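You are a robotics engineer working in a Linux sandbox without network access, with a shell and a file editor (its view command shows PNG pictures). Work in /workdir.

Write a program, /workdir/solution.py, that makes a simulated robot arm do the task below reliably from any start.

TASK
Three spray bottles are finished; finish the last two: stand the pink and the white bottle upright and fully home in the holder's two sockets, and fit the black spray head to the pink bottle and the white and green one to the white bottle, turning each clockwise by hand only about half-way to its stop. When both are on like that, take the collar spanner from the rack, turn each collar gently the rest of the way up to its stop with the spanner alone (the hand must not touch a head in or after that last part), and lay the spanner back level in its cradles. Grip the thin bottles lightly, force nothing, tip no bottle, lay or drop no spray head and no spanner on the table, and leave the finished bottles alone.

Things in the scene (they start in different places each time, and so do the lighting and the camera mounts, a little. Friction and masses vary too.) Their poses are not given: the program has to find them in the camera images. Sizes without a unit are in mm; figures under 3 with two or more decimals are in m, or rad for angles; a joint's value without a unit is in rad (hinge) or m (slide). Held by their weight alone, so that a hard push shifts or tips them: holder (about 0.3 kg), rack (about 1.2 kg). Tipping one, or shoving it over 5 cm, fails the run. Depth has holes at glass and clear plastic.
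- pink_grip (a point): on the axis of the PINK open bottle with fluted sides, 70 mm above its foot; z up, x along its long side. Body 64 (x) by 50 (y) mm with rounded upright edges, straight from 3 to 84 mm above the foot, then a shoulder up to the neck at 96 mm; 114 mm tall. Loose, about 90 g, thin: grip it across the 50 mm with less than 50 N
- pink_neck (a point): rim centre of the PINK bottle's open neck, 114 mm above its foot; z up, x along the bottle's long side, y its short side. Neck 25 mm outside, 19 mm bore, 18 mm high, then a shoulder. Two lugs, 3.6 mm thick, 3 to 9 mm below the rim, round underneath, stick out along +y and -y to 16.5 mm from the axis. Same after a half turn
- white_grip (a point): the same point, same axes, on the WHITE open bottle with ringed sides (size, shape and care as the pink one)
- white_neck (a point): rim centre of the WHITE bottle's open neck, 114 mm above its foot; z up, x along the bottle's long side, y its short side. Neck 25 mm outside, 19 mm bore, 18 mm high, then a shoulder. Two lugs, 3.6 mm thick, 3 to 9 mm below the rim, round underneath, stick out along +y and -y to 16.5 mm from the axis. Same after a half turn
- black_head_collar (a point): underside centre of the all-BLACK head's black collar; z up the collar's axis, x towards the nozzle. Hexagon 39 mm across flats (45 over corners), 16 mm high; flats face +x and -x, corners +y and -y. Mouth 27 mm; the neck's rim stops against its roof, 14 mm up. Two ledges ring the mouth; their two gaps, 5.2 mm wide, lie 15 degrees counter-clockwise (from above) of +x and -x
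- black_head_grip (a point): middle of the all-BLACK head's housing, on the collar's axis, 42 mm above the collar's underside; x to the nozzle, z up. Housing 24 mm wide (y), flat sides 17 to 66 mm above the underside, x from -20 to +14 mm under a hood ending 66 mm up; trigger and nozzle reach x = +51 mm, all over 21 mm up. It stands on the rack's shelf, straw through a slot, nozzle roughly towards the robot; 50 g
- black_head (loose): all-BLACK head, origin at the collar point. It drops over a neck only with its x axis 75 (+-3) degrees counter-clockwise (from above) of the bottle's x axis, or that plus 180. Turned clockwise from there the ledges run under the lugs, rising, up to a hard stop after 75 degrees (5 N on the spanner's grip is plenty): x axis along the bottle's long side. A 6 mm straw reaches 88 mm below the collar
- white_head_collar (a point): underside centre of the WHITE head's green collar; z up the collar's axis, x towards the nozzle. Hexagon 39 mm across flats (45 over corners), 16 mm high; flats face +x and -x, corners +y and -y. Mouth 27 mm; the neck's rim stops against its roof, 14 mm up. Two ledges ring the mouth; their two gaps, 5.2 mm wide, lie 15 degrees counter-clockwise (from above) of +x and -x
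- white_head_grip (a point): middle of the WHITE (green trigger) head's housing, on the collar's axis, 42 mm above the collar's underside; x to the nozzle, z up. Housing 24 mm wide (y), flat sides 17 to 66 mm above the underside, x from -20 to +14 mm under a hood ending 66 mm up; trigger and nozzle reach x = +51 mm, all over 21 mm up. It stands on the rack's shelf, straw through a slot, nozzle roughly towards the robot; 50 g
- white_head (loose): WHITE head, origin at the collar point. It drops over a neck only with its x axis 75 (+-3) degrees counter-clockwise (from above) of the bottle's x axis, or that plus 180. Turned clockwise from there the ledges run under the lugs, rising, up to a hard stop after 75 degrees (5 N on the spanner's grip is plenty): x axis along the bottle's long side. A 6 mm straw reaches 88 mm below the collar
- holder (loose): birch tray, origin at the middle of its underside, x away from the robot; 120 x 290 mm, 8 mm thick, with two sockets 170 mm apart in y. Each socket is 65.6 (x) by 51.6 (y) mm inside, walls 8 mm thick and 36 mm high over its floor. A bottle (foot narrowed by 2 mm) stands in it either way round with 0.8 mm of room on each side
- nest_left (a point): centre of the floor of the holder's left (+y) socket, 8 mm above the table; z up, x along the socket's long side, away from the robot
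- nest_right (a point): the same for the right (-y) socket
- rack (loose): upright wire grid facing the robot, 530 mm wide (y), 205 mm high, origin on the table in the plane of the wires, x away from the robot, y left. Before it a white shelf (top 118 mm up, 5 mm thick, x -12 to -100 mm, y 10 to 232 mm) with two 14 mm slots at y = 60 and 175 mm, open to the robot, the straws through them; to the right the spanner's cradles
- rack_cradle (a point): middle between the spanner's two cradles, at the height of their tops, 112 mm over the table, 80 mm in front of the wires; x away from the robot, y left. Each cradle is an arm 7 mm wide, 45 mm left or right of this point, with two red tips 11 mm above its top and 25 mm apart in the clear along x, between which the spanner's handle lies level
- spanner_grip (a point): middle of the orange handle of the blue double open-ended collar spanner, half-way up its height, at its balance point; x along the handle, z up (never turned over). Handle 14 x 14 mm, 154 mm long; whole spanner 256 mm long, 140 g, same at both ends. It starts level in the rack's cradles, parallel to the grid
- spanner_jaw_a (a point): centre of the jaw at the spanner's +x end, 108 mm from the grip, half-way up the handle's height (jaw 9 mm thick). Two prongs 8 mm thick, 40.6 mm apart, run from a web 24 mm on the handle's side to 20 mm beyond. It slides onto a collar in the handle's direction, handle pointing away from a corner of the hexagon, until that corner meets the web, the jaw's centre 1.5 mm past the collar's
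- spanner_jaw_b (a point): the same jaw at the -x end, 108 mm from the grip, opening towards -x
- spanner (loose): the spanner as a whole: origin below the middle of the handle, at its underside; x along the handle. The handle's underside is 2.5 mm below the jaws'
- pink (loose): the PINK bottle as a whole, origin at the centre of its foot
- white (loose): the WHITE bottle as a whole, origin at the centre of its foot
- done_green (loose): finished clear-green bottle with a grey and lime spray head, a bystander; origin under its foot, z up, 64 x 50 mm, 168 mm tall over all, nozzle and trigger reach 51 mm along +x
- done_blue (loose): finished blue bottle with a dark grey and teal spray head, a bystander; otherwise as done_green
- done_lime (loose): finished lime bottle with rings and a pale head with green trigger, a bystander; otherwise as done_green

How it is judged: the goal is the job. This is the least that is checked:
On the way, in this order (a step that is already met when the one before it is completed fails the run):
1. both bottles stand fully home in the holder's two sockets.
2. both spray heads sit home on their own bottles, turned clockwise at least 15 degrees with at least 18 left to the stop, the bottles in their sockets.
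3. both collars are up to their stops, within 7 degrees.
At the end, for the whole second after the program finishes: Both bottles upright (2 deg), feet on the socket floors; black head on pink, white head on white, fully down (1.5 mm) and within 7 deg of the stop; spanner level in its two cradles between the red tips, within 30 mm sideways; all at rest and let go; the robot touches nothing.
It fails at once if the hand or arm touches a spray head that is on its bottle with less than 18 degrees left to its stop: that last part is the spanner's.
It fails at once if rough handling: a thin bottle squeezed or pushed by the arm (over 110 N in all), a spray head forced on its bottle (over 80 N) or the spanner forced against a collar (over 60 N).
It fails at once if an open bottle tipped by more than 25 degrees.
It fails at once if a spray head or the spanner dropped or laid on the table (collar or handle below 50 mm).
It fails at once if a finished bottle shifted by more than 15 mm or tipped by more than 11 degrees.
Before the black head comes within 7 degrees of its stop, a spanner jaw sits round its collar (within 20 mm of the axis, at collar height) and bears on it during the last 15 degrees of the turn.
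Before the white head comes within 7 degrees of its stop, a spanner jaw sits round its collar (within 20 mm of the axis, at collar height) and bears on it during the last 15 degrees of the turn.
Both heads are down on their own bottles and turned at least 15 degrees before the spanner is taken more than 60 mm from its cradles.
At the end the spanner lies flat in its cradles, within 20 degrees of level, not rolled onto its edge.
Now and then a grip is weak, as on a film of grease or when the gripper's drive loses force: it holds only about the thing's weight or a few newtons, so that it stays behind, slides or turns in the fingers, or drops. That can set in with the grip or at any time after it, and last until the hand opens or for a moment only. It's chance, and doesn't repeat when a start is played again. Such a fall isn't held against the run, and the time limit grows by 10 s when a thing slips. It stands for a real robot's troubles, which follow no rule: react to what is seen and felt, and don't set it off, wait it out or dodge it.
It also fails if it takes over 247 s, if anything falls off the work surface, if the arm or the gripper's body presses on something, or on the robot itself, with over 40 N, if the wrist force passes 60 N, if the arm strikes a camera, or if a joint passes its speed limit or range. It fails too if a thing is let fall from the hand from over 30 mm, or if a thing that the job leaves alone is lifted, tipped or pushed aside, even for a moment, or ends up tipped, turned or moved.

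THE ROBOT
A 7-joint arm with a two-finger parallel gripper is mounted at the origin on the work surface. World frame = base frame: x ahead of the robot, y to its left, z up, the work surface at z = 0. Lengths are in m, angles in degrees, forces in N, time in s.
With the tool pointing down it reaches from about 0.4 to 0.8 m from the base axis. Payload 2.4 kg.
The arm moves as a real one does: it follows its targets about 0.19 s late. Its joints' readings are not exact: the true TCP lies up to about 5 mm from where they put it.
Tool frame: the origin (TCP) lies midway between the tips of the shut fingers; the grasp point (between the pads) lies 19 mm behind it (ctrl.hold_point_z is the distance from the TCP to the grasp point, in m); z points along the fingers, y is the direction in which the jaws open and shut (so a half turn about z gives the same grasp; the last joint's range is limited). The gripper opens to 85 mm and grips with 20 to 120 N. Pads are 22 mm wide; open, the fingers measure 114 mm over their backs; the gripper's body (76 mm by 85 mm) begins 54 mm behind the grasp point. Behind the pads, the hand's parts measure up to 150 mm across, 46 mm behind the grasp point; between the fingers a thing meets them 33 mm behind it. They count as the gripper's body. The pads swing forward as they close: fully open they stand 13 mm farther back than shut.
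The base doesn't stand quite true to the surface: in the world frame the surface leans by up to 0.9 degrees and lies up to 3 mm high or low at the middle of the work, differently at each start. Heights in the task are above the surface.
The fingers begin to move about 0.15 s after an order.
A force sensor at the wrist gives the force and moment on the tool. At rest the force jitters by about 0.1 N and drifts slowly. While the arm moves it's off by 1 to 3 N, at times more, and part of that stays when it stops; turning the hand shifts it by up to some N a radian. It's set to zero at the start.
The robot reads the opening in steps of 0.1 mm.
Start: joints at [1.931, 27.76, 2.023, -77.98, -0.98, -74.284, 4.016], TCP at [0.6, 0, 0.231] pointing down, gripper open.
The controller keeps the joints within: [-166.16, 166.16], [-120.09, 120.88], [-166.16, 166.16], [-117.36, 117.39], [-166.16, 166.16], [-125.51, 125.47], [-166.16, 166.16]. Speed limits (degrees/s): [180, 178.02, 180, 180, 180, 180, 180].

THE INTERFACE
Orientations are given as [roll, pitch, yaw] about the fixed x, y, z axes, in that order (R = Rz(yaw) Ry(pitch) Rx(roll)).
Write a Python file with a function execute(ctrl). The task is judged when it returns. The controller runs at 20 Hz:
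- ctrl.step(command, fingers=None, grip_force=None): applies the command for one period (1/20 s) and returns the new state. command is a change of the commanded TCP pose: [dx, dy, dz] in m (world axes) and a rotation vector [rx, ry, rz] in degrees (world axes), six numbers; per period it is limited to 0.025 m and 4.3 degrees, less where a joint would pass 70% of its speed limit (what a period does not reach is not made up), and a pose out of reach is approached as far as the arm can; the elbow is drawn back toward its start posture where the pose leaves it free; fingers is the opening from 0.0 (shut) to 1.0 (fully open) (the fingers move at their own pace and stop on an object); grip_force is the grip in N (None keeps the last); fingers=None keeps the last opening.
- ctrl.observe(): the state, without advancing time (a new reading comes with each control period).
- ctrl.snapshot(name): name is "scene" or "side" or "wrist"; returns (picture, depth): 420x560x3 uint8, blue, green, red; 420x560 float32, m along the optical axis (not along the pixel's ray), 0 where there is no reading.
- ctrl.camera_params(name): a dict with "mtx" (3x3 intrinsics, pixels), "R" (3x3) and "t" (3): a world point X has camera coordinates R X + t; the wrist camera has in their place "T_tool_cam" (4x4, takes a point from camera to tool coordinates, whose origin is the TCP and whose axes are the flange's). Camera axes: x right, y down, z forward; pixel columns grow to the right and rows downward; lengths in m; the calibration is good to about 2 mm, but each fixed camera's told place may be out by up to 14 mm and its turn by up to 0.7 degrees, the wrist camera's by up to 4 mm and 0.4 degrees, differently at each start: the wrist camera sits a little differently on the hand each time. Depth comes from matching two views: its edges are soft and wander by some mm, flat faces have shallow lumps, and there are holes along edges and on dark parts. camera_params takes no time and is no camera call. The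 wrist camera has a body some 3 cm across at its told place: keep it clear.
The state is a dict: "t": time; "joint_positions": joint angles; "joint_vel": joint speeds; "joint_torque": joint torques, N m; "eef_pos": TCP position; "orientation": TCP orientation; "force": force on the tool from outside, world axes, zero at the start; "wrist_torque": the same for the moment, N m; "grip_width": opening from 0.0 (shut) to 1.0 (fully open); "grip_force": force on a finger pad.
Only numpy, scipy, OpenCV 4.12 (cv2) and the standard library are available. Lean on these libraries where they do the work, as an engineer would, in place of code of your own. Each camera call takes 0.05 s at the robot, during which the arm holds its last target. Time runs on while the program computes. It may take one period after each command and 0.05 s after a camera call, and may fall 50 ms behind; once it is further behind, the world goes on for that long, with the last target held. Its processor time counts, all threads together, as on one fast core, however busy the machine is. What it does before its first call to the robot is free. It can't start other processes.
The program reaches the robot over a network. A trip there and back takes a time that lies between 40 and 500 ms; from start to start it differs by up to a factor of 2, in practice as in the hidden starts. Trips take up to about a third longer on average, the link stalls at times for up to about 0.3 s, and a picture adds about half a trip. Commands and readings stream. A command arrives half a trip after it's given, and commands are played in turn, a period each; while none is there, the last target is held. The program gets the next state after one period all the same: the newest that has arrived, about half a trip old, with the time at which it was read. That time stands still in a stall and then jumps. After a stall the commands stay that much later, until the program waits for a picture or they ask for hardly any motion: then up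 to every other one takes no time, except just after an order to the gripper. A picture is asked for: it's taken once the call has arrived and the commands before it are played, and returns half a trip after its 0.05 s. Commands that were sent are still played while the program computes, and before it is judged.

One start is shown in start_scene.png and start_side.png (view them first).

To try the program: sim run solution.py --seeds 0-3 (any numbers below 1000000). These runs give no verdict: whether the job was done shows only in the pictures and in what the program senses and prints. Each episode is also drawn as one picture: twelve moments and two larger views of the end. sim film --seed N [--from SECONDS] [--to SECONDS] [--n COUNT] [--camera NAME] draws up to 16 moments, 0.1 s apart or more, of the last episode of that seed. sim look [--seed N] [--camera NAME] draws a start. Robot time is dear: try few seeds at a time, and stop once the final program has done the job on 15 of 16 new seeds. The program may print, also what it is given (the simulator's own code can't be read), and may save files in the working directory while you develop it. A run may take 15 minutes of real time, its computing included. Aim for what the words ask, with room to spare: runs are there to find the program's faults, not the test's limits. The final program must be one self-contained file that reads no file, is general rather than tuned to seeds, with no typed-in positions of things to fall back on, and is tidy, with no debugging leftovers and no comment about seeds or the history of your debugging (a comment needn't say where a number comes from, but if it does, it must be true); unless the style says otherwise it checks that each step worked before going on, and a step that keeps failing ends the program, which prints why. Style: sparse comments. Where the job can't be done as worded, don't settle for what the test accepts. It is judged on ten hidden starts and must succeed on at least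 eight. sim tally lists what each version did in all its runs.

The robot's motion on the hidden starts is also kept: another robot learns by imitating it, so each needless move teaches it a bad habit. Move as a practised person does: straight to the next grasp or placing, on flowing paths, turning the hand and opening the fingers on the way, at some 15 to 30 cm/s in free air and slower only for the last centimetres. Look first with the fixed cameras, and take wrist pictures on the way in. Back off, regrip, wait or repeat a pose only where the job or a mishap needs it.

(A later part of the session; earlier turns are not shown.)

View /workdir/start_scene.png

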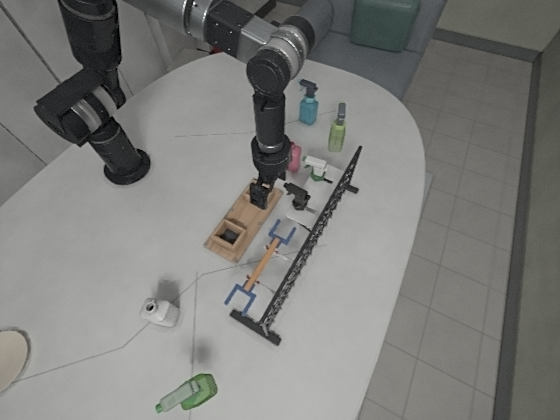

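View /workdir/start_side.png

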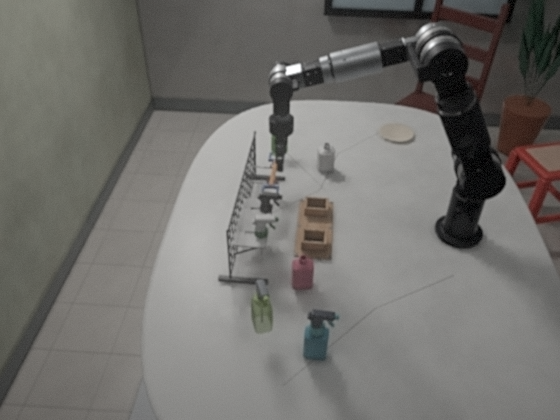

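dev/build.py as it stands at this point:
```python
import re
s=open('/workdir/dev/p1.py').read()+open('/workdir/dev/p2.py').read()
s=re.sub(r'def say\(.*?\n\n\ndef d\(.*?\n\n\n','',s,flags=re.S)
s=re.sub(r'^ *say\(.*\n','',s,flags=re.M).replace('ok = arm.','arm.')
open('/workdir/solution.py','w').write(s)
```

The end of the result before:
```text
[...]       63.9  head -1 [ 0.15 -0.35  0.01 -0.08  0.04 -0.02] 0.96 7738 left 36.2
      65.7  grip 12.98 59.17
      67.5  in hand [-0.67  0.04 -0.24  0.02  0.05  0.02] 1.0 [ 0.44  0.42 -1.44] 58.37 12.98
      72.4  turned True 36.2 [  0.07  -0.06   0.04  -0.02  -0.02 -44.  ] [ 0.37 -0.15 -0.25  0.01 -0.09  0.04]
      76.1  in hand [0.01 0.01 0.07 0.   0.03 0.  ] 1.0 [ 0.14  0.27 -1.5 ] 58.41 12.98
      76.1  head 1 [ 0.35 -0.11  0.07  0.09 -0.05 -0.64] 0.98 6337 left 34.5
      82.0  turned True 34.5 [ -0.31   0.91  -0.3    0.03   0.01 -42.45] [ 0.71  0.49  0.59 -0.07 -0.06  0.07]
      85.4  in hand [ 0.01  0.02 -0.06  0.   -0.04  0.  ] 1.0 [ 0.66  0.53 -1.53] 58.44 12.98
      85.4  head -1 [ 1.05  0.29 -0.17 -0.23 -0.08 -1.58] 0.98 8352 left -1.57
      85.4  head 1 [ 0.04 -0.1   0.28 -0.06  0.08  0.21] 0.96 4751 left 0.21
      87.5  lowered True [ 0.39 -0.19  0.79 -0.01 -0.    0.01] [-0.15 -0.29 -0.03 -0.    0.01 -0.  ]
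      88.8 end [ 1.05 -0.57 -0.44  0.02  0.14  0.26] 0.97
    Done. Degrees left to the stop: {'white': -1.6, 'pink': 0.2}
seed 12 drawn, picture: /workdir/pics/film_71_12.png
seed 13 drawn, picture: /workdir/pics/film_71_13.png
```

```bash
cd /workdir && python3 dev/build.py && awk 'length>120{print FILENAME": "FNR}' solution.py; python3 -m pyflakes solution.py 2>&1 | head; python3 - <<'E'
import ast,collections
src=open('/workdir/solution.py').read();t=ast.parse(src)
c=collections.Counter()
for n in ast.walk(t):
    if isinstance(n,ast.Name) and isinstance(n.ctx,ast.Load): c[n.id]+=1
    if isinstance(n,ast.Attribute) and isinstance(n.ctx,ast.Load): c[n.attr]+=1
for n in ast.walk(t):
    if isinstance(n,(ast.FunctionDef,ast.ClassDef)) and not c[n.name] and not n.name.startswith('__'): print('unused',n.name)
    if isinstance(n,ast.FunctionDef):
        st={x.id for x in ast.walk(n) if isinstance(x,ast.Name) and isinstance(x.ctx,ast.Store)}|{a.arg for a in n.args.args};ld={x.id for x in ast.walk(n) if isinstance(x,ast.Name) and isinstance(x.ctx,ast.Load)}
        if st-ld-{'_','self'}: print(n.name,st-ld-{'_','self'})
for n in t.body:
    if isinstance(n,ast.Assign):
        for x in ast.walk(n.targets[0]):
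            if isinstance(x,ast.Name) and not c[x.id]: print('unused',x.id)
E
wc -l solution.py; grep -n "say\|ok = " solution.py; sim run solution.py --seeds 100-107
```

```text
unused execute
1172 solution.py
seed 100: ran (73.03 s, 0.11 s of it while the program computed)
  peaks (forces smoothed over 0.04 s; joint_speed as a share of its limit): {'wrist_N': 12.71, 'joint_speed': 0.48}
  printed:
    Mishap: the grip on the bottle gave way
    Done. Degrees left to the stop: {'white': -1.1, 'pink': -1.1}
seed 101: ran (66.29 s, 0.1 s of it while the program computed)
  peaks (forces smoothed over 0.04 s; joint_speed as a share of its limit): {'wrist_N': 14.19, 'joint_speed': 0.48}
  printed:
    Done. Degrees left to the stop: {'pink': 0.0, 'white': -1.0}
seed 102: ran (67.45 s, 0.11 s of it while the program computed)
  peaks (forces smoothed over 0.04 s; joint_speed as a share of its limit): {'wrist_N': 11.75, 'joint_speed': 0.47}
  printed:
    Done. Degrees left to the stop: {'pink': -1.4, 'white': 0.3}
seed 103: ran (71.7 s, 0.05 s of it while the program computed)
  peaks (forces smoothed over 0.04 s; joint_speed as a share of its limit): {'wrist_N': 13.31, 'joint_speed': 0.47}
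  printed:
    Mishap: the grip on the spanner gave way
    Done. Degrees left to the stop: {'pink': -0.9, 'white': -0.7}
seed 104: ran (68.93 s, 0.11 s of it while the program computed)
  peaks (forces smoothed over 0.04 s; joint_speed as a share of its limit): {'wrist_N': 7.98, 'joint_speed': 0.48}
  printed:
    Done. Degrees left to the stop: {'white': -0.5, 'pink': -1.3}
seed 105: ran (68.63 s, 0.12 s of it while the program computed)
  peaks (forces smoothed over 0.04 s; joint_speed as a share of its limit): {'wrist_N': 9.59, 'joint_speed': 0.5}
  printed:
    Done. Degrees left to the stop: {'pink': -1.1, 'white': -1.2}
seed 106: ran (70.83 s, 0.11 s of it while the program computed)
  peaks (forces smoothed over 0.04 s; joint_speed as a share of its limit): {'wrist_N': 9.73, 'joint_speed': 0.46}
  printed:
    Done. Degrees left to the stop: {'white': -1.4, 'pink': 0.6}
seed 107: ran (68.35 s, 0.11 s of it while the program computed)
  peaks (forces smoothed over 0.04 s; joint_speed as a share of its limit): {'wrist_N': 12.91, 'joint_speed': 0.45}
  printed:
    Done. Degrees left to the stop: {'pink': -1.1, 'white': -0.8}
seed 100 drawn, picture: /workdir/pics/film_79_100.png
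seed 101 drawn, picture: /workdir/pics/film_79_101.png
seed 102 drawn, picture: /workdir/pics/film_79_102.png
seed 103 drawn, picture: /workdir/pics/film_79_103.png
seed 104 drawn, picture: /workdir/pics/film_79_104.png
seed 105 drawn, picture: /workdir/pics/film_79_105.png
seed 106 drawn, picture: /workdir/pics/film_79_106.png
seed 107 drawn, picture: /workdir/pics/film_79_107.png
8 run
```

View /workdir/pics/film_79_100.png

```bash
cd /workdir && python3 -c "
import cv2;print(cv2.imread('pics/film_79_100.png').shape)"; sim tally
```

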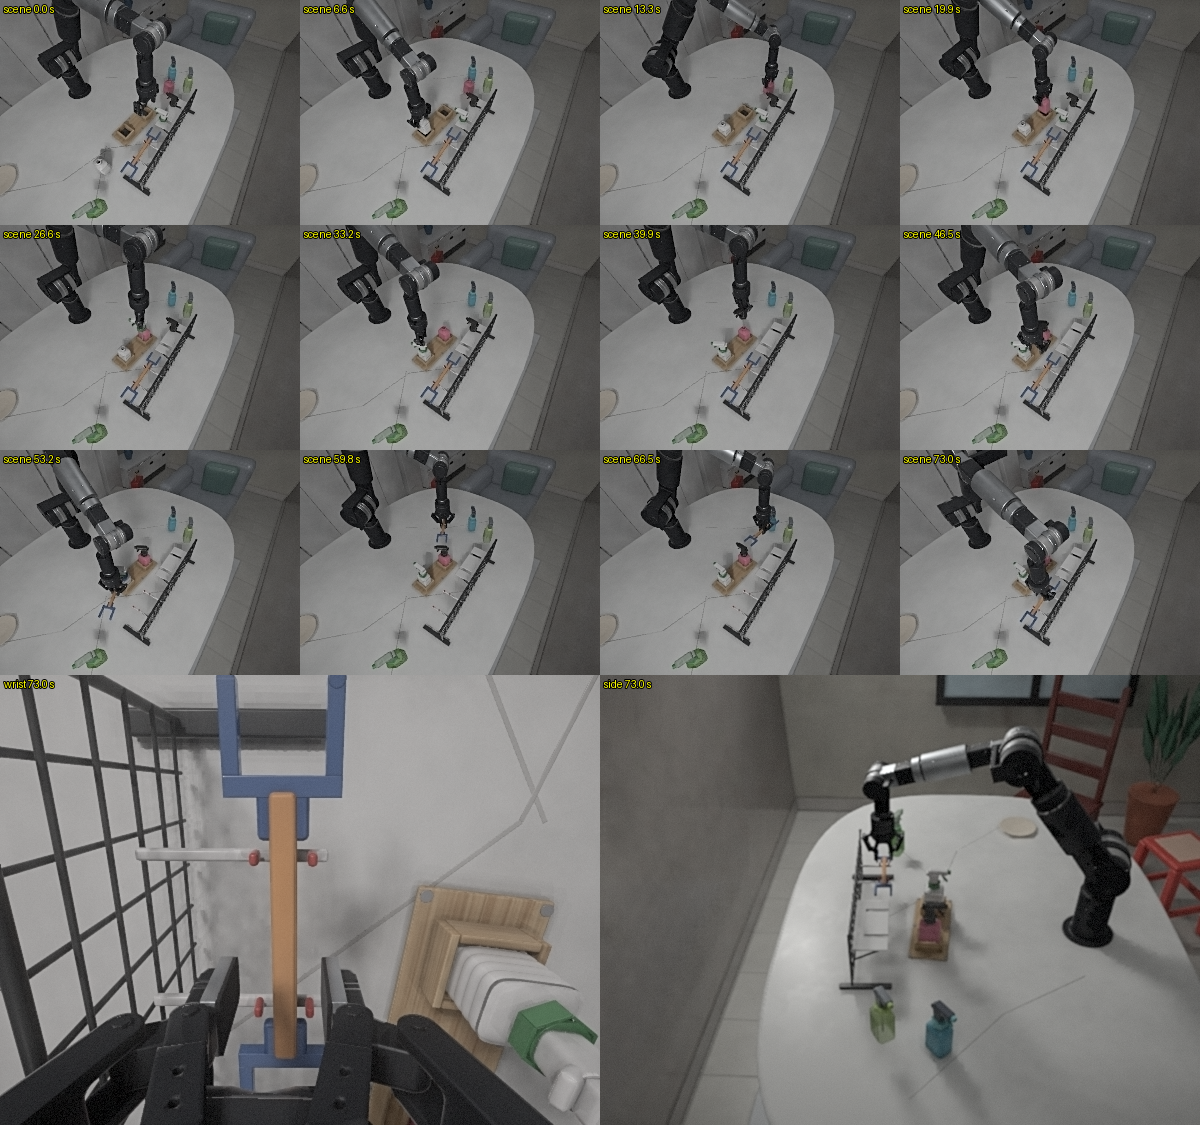

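```text
(1125, 1200, 3)
versions 1-2: 36 runs
version 3, dev/cal.py: 2 runs, on seeds 2-3; peak wrist force 1 N, highest fall 0 mm, largest shift of a thing to be left alone 0 mm
version 4, dev/run.py: 1 runs, on seeds 2; peak wrist force 28 N, highest fall 17 mm, largest shift of a thing to be left alone 0 mm
version 5, dev/run.py: 2 runs, on seeds 2-3; peak wrist force 63 N, highest fall 13 mm, largest shift of a thing to be left alone 0 mm
version 6, dev/run.py: 2 runs, on seeds 2-3; peak wrist force 11 N, highest fall 0 mm, largest shift of a thing to be left alone 0 mm
version 7, dev/run.py: 6 runs, on seeds 4-9; peak wrist force 61 N, highest fall 0 mm, largest shift of a thing to be left alone 0 mm
version 8, dev/run.py: 4 runs, on seeds 5,7-9; peak wrist force 28 N, highest fall 0 mm, largest shift of a thing to be left alone 0 mm
version 9, dev/run.py: 4 runs, on seeds 8,10-12; peak wrist force 17 N, highest fall 0 mm, largest shift of a thing to be left alone 0 mm
version 10, dev/run.py: 4 runs, on seeds 8,11-13; peak wrist force 13 N, highest fall 0 mm, largest shift of a thing to be left alone 0 mm
version 11, dev/run.py: 6 runs, on seeds 14-19; peak wrist force 19 N, highest fall 0 mm, largest shift of a thing to be left alone 0 mm
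version 12, dev/run.py: 2 runs, on seeds 12-13; peak wrist force 13 N, highest fall 75 mm, largest shift of a thing to be left alone 0 mm
version 13, dev/run.py: 2 runs, on seeds 12-13; peak wrist force 13 N, highest fall 76 mm, largest shift of a thing to be left alone 0 mm
version 14, solution.py as it stands: 8 runs, on seeds 100-107; peak wrist force 14 N, highest fall 0 mm, largest shift of a thing to be left alone 0 mm
```

```bash
cd /workdir && sim run solution.py --seeds 108-115 | grep -v drawn; python3 - <<'E'
import cv2,glob,numpy as np
for name,seeds in (('tmp.png',range(100,108)),('tmp2.png',range(108,116))):
    ims=[]
    for s in seeds:
        im=cv2.imread(sorted(glob.glob(f'pics/film_*_{s}.png'))[-1])
        w=cv2.resize(im[675:,:600],(400,300));sd=cv2.resize(im[800:1075,780:1060],(305,300),interpolation=cv2.INTER_CUBIC);sc=cv2.resize(im[490:660,680:840],(282,300),interpolation=cv2.INTER_CUBIC)
        t=np.hstack([w,sd,sc]);cv2.putText(t,str(s),(300,25),0,.8,(0,0,255),2);ims.append(t)
    cv2.imwrite(name,np.vstack([np.hstack(ims[i:i+2]) for i in range(0,8,2)]))
E
sim tally | tail -1
```

View /workdir/tmp.png

View /workdir/tmp2.png

```text
seed 108: ran (68.48 s, 0.12 s of it while the program computed)
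  peaks (forces smoothed over 0.04 s; joint_speed as a share of its limit): {'wrist_N': 11.31, 'joint_speed': 0.5}
  printed:
    Done. Degrees left to the stop: {'pink': 0.0, 'white': -1.6}
seed 109: ran (67.38 s, 0.06 s of it while the program computed)
  peaks (forces smoothed over 0.04 s; joint_speed as a share of its limit): {'wrist_N': 10.42, 'joint_speed': 0.5}
  printed:
    Done. Degrees left to the stop: {'pink': 0.2, 'white': -1.3}
seed 110: ran (70.58 s, 0.05 s of it while the program computed)
  peaks (forces smoothed over 0.04 s; joint_speed as a share of its limit): {'wrist_N': 9.53, 'joint_speed': 0.49}
  printed:
    Done. Degrees left to the stop: {'white': -1.3, 'pink': -0.9}
seed 111: ran (67.63 s, 0.05 s of it while the program computed)
  peaks (forces smoothed over 0.04 s; joint_speed as a share of its limit): {'wrist_N': 14.12, 'joint_speed': 0.48}
  printed:
    Done. Degrees left to the stop: {'white': -0.1, 'pink': -1.2}
seed 112: ran (25.28 s)
  peaks (forces smoothed over 0.04 s; joint_speed as a share of its limit): {'wrist_N': 28.15, 'joint_speed': 0.34}
  printed:
    Mishap: the bottle did not go right down in its socket
    Mishap: a bottle was not where it was expected
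    Stopped: an open bottle has fallen over or cannot be seen
seed 113: ran (67.56 s, 0.05 s of it while the program computed)
  peaks (forces smoothed over 0.04 s; joint_speed as a share of its limit): {'wrist_N': 7.89, 'joint_speed': 0.46}
  printed:
    Done. Degrees left to the stop: {'white': -0.1, 'pink': -1.0}
seed 114: ran (67.61 s)
  peaks (forces smoothed over 0.04 s; joint_speed as a share of its limit): {'wrist_N': 13.59, 'joint_speed': 0.52}
  printed:
    Done. Degrees left to the stop: {'white': -0.6, 'pink': -0.9}
seed 115: ran (73.02 s, 0.05 s of it while the program computed)
  peaks (forces smoothed over 0.04 s; joint_speed as a share of its limit): {'wrist_N': 9.21, 'joint_speed': 0.45}
  printed:
    Mishap: the grip on the bottle gave way
    Done. Degrees left to the stop: {'white': -1.2, 'pink': 0.7}
8 run
version 14, solution.py as it stands: 16 runs, on seeds 100-115; peak wrist force 28 N, highest fall 2 mm, largest shift of a thing to be left alone 0 mm
```

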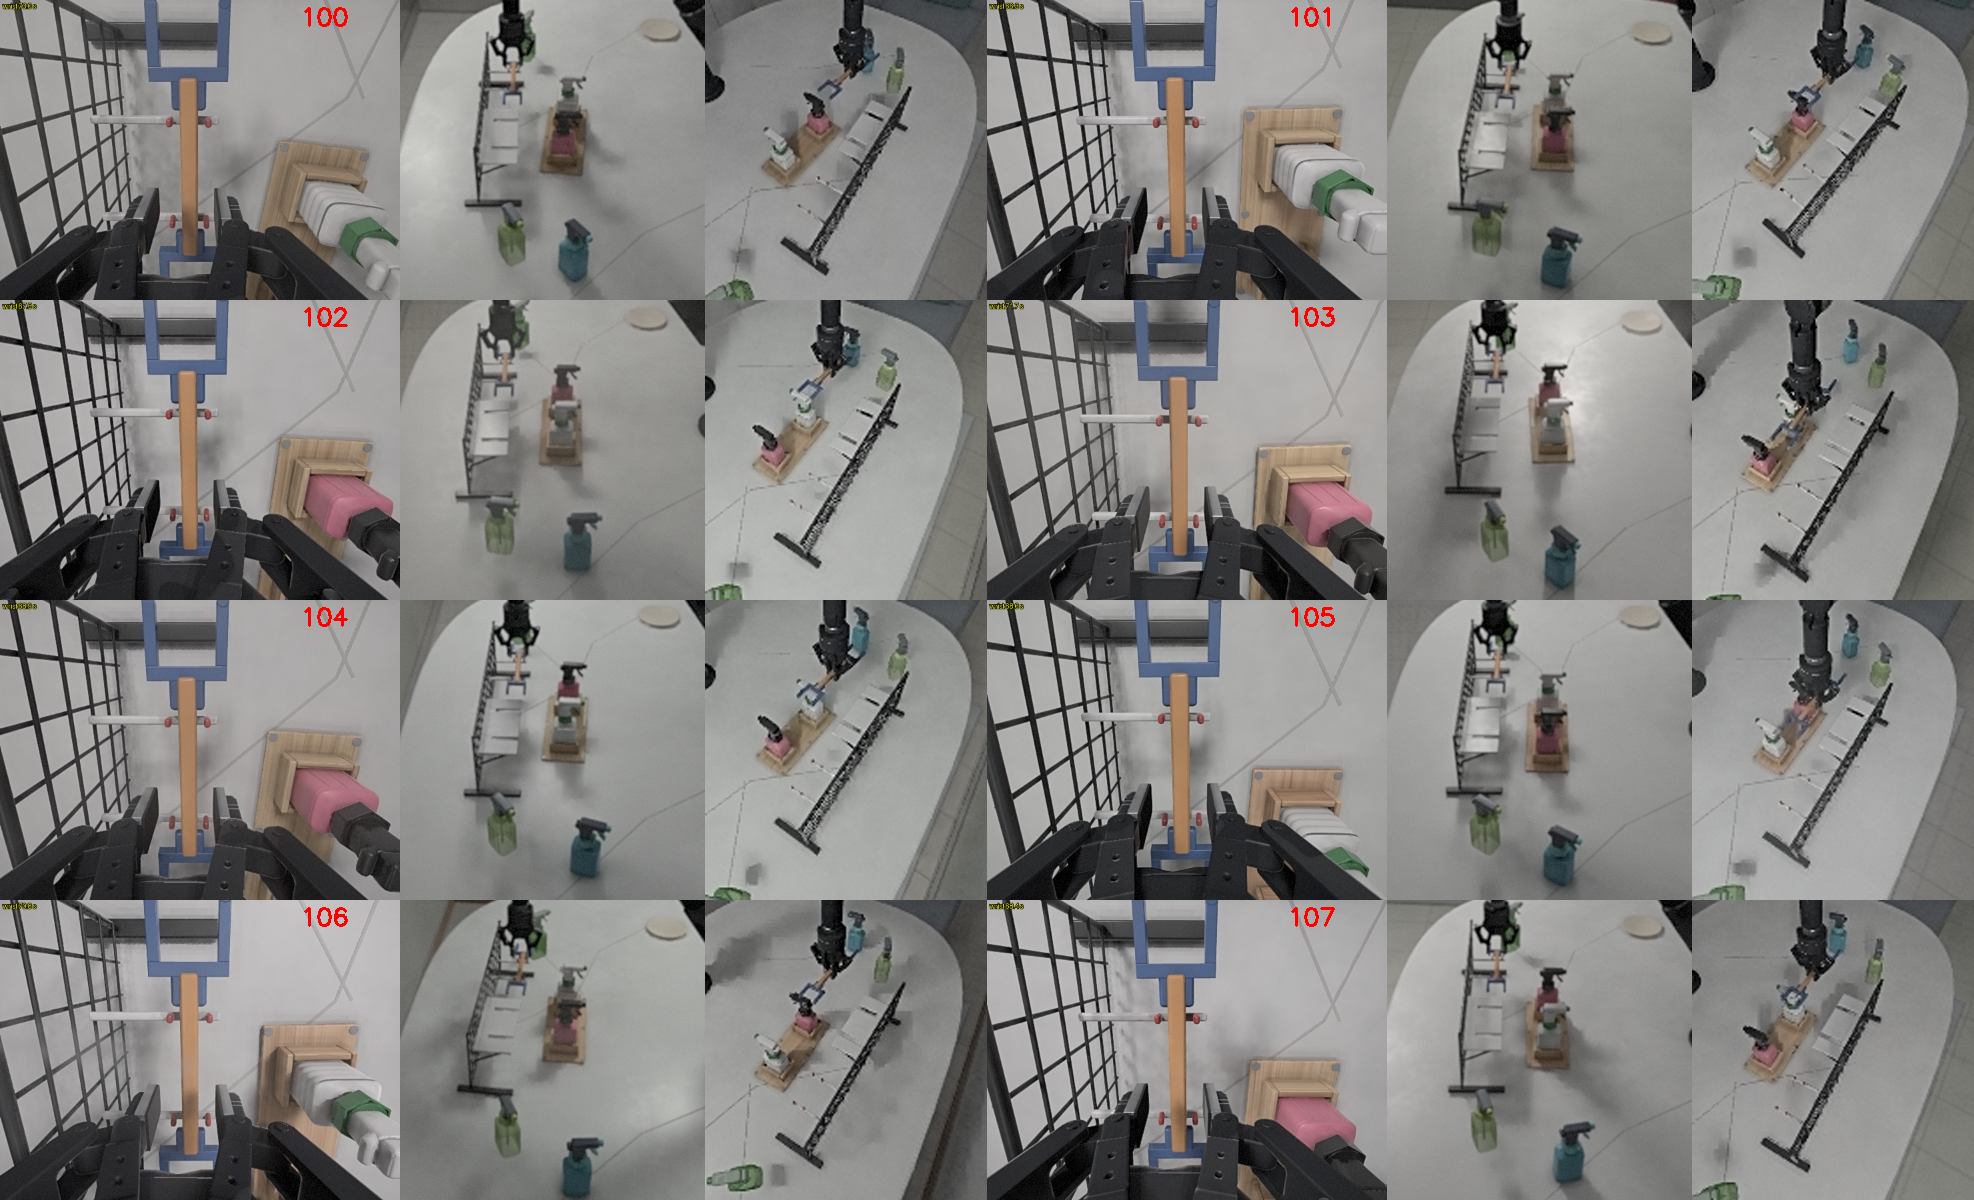

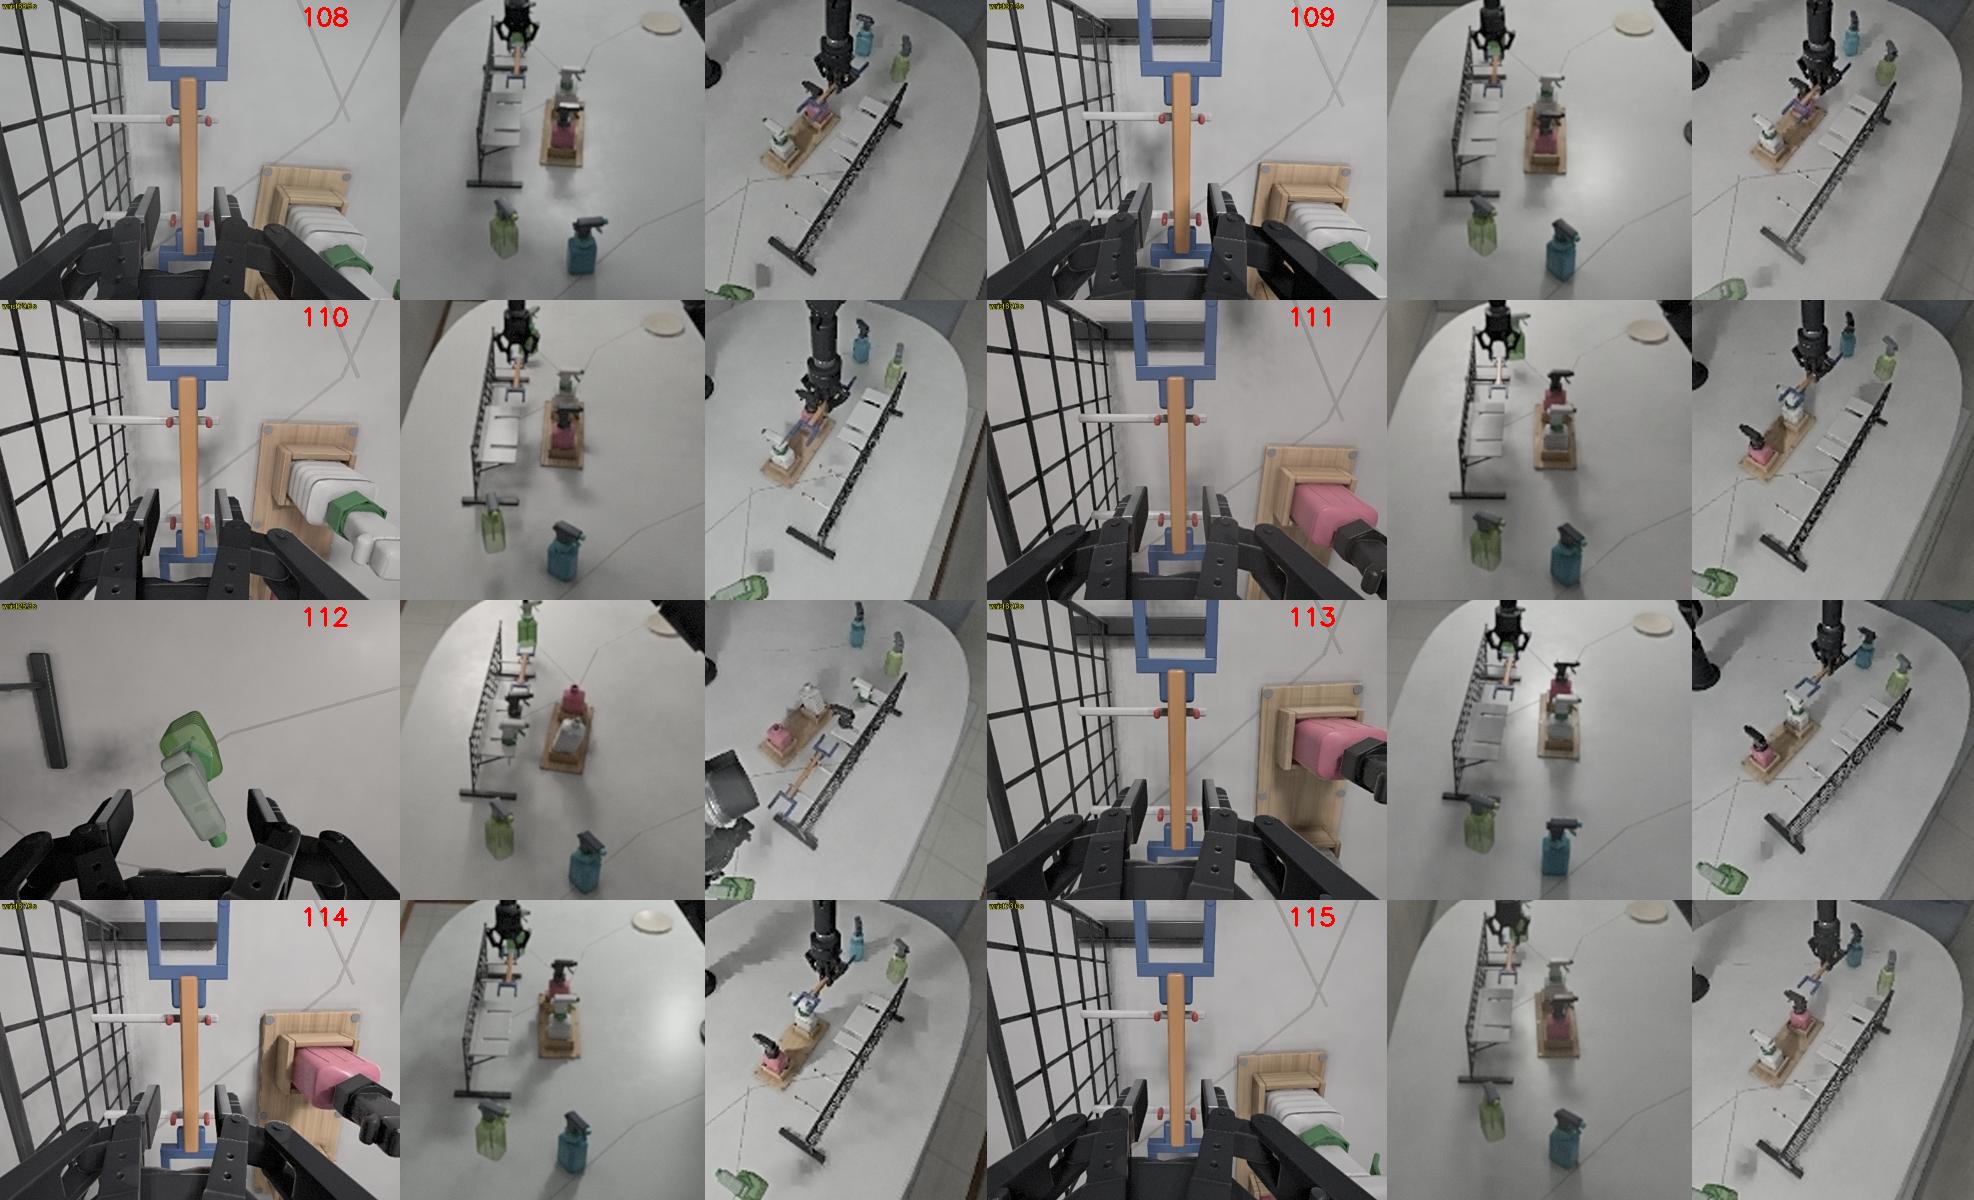

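```bash
cd /workdir && sim film --seed 112 --from 14 --to 22 --n 16 --camera wrist; ls -t pics | head -1; cp pics/$(ls -t pics | head -1) tmp.png
```

View /workdir/tmp.png

```text
picture: /workdir/pics/part_2_112.png
part_2_112.png
```

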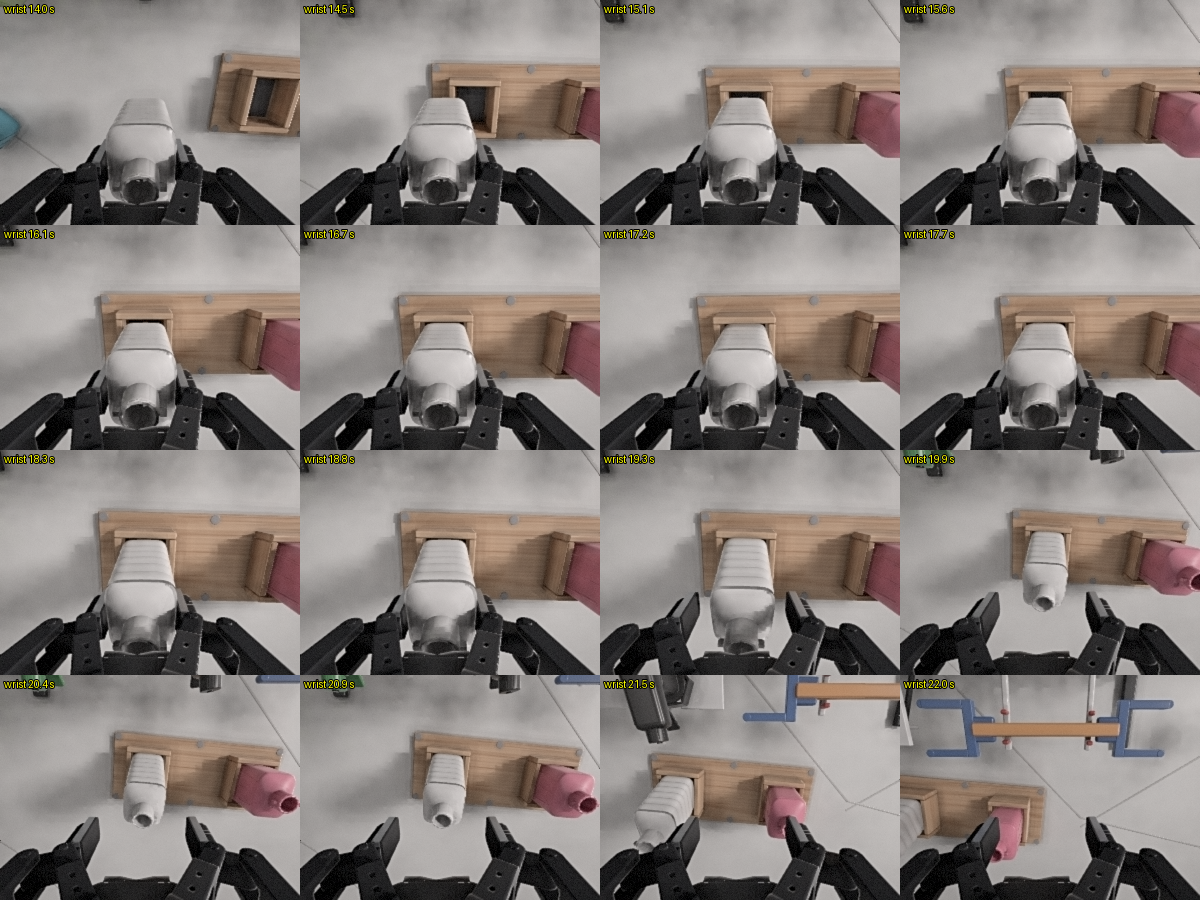

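```bash
cd /workdir && grep -n "#" solution.py; grep -n "print\|open(\|^import\|^from" solution.py; sim tally | tail -1
```

```text
25:# ---------------------------------------------------------------- poses
88:# ---------------------------------------------------------------- shapes
139:# distance: signed distance to the surface; box: centre and half size of the region whose depth points count;
140:# outlines: convex parts whose silhouette is matched; covers: parts that only hide outlines;
141:# channel: weights of blue, green and red under which the inside of an outline is darker.
153:# Straight edges of one finger of the open gripper in the tool frame, the brighter side to their left.
162:# Fingers, knuckles, body and camera in the tool frame: foremost z, middle x, half length, half width.
166:# ---------------------------------------------------------------- vision
336:# How far a fit may be expected to move a pose, along and about x, y and z.
483:# ---------------------------------------------------------------- motion
661:# ---------------------------------------------------------------- the job
663:# pose: the tool in the thing's frame; width: where the fingers should stop; opening: on the way in and out.
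675:SLANT = 7  # the handle rises from the collar, so that its far end passes over the cradles
676:SLACK = 8  # play of the jaw on the collar and of the bottle in its socket
677:SOCKET_AIM = -0.4  # evens out a bias of the fits along the socket
868:    # -- bottles
924:    # -- heads
996:    # -- spanner
1077:        # Drawn off a little to the tightening side, a prong cannot turn the collar back.
5:from collections import deque, namedtuple
6:from copy import copy
7:from itertools import product
9:import cv2
10:import numpy as np
11:from scipy import ndimage
12:from scipy.spatial.transform import Rotation
692:            print("Mishap:", reason)
778:                print(f"Mishap: the grip on the {self.grasp.name} gave way")
851:        print("Done. Degrees left to the stop:",
1130:                print("Mishap: the spanner has shifted or is held weakly")
1172:        print("Stopped:", failure)
version 14, solution.py as it stands: 16 runs, on seeds 100-115; peak wrist force 28 N, highest fall 2 mm, largest shift of a thing to be left alone 0 mm
```

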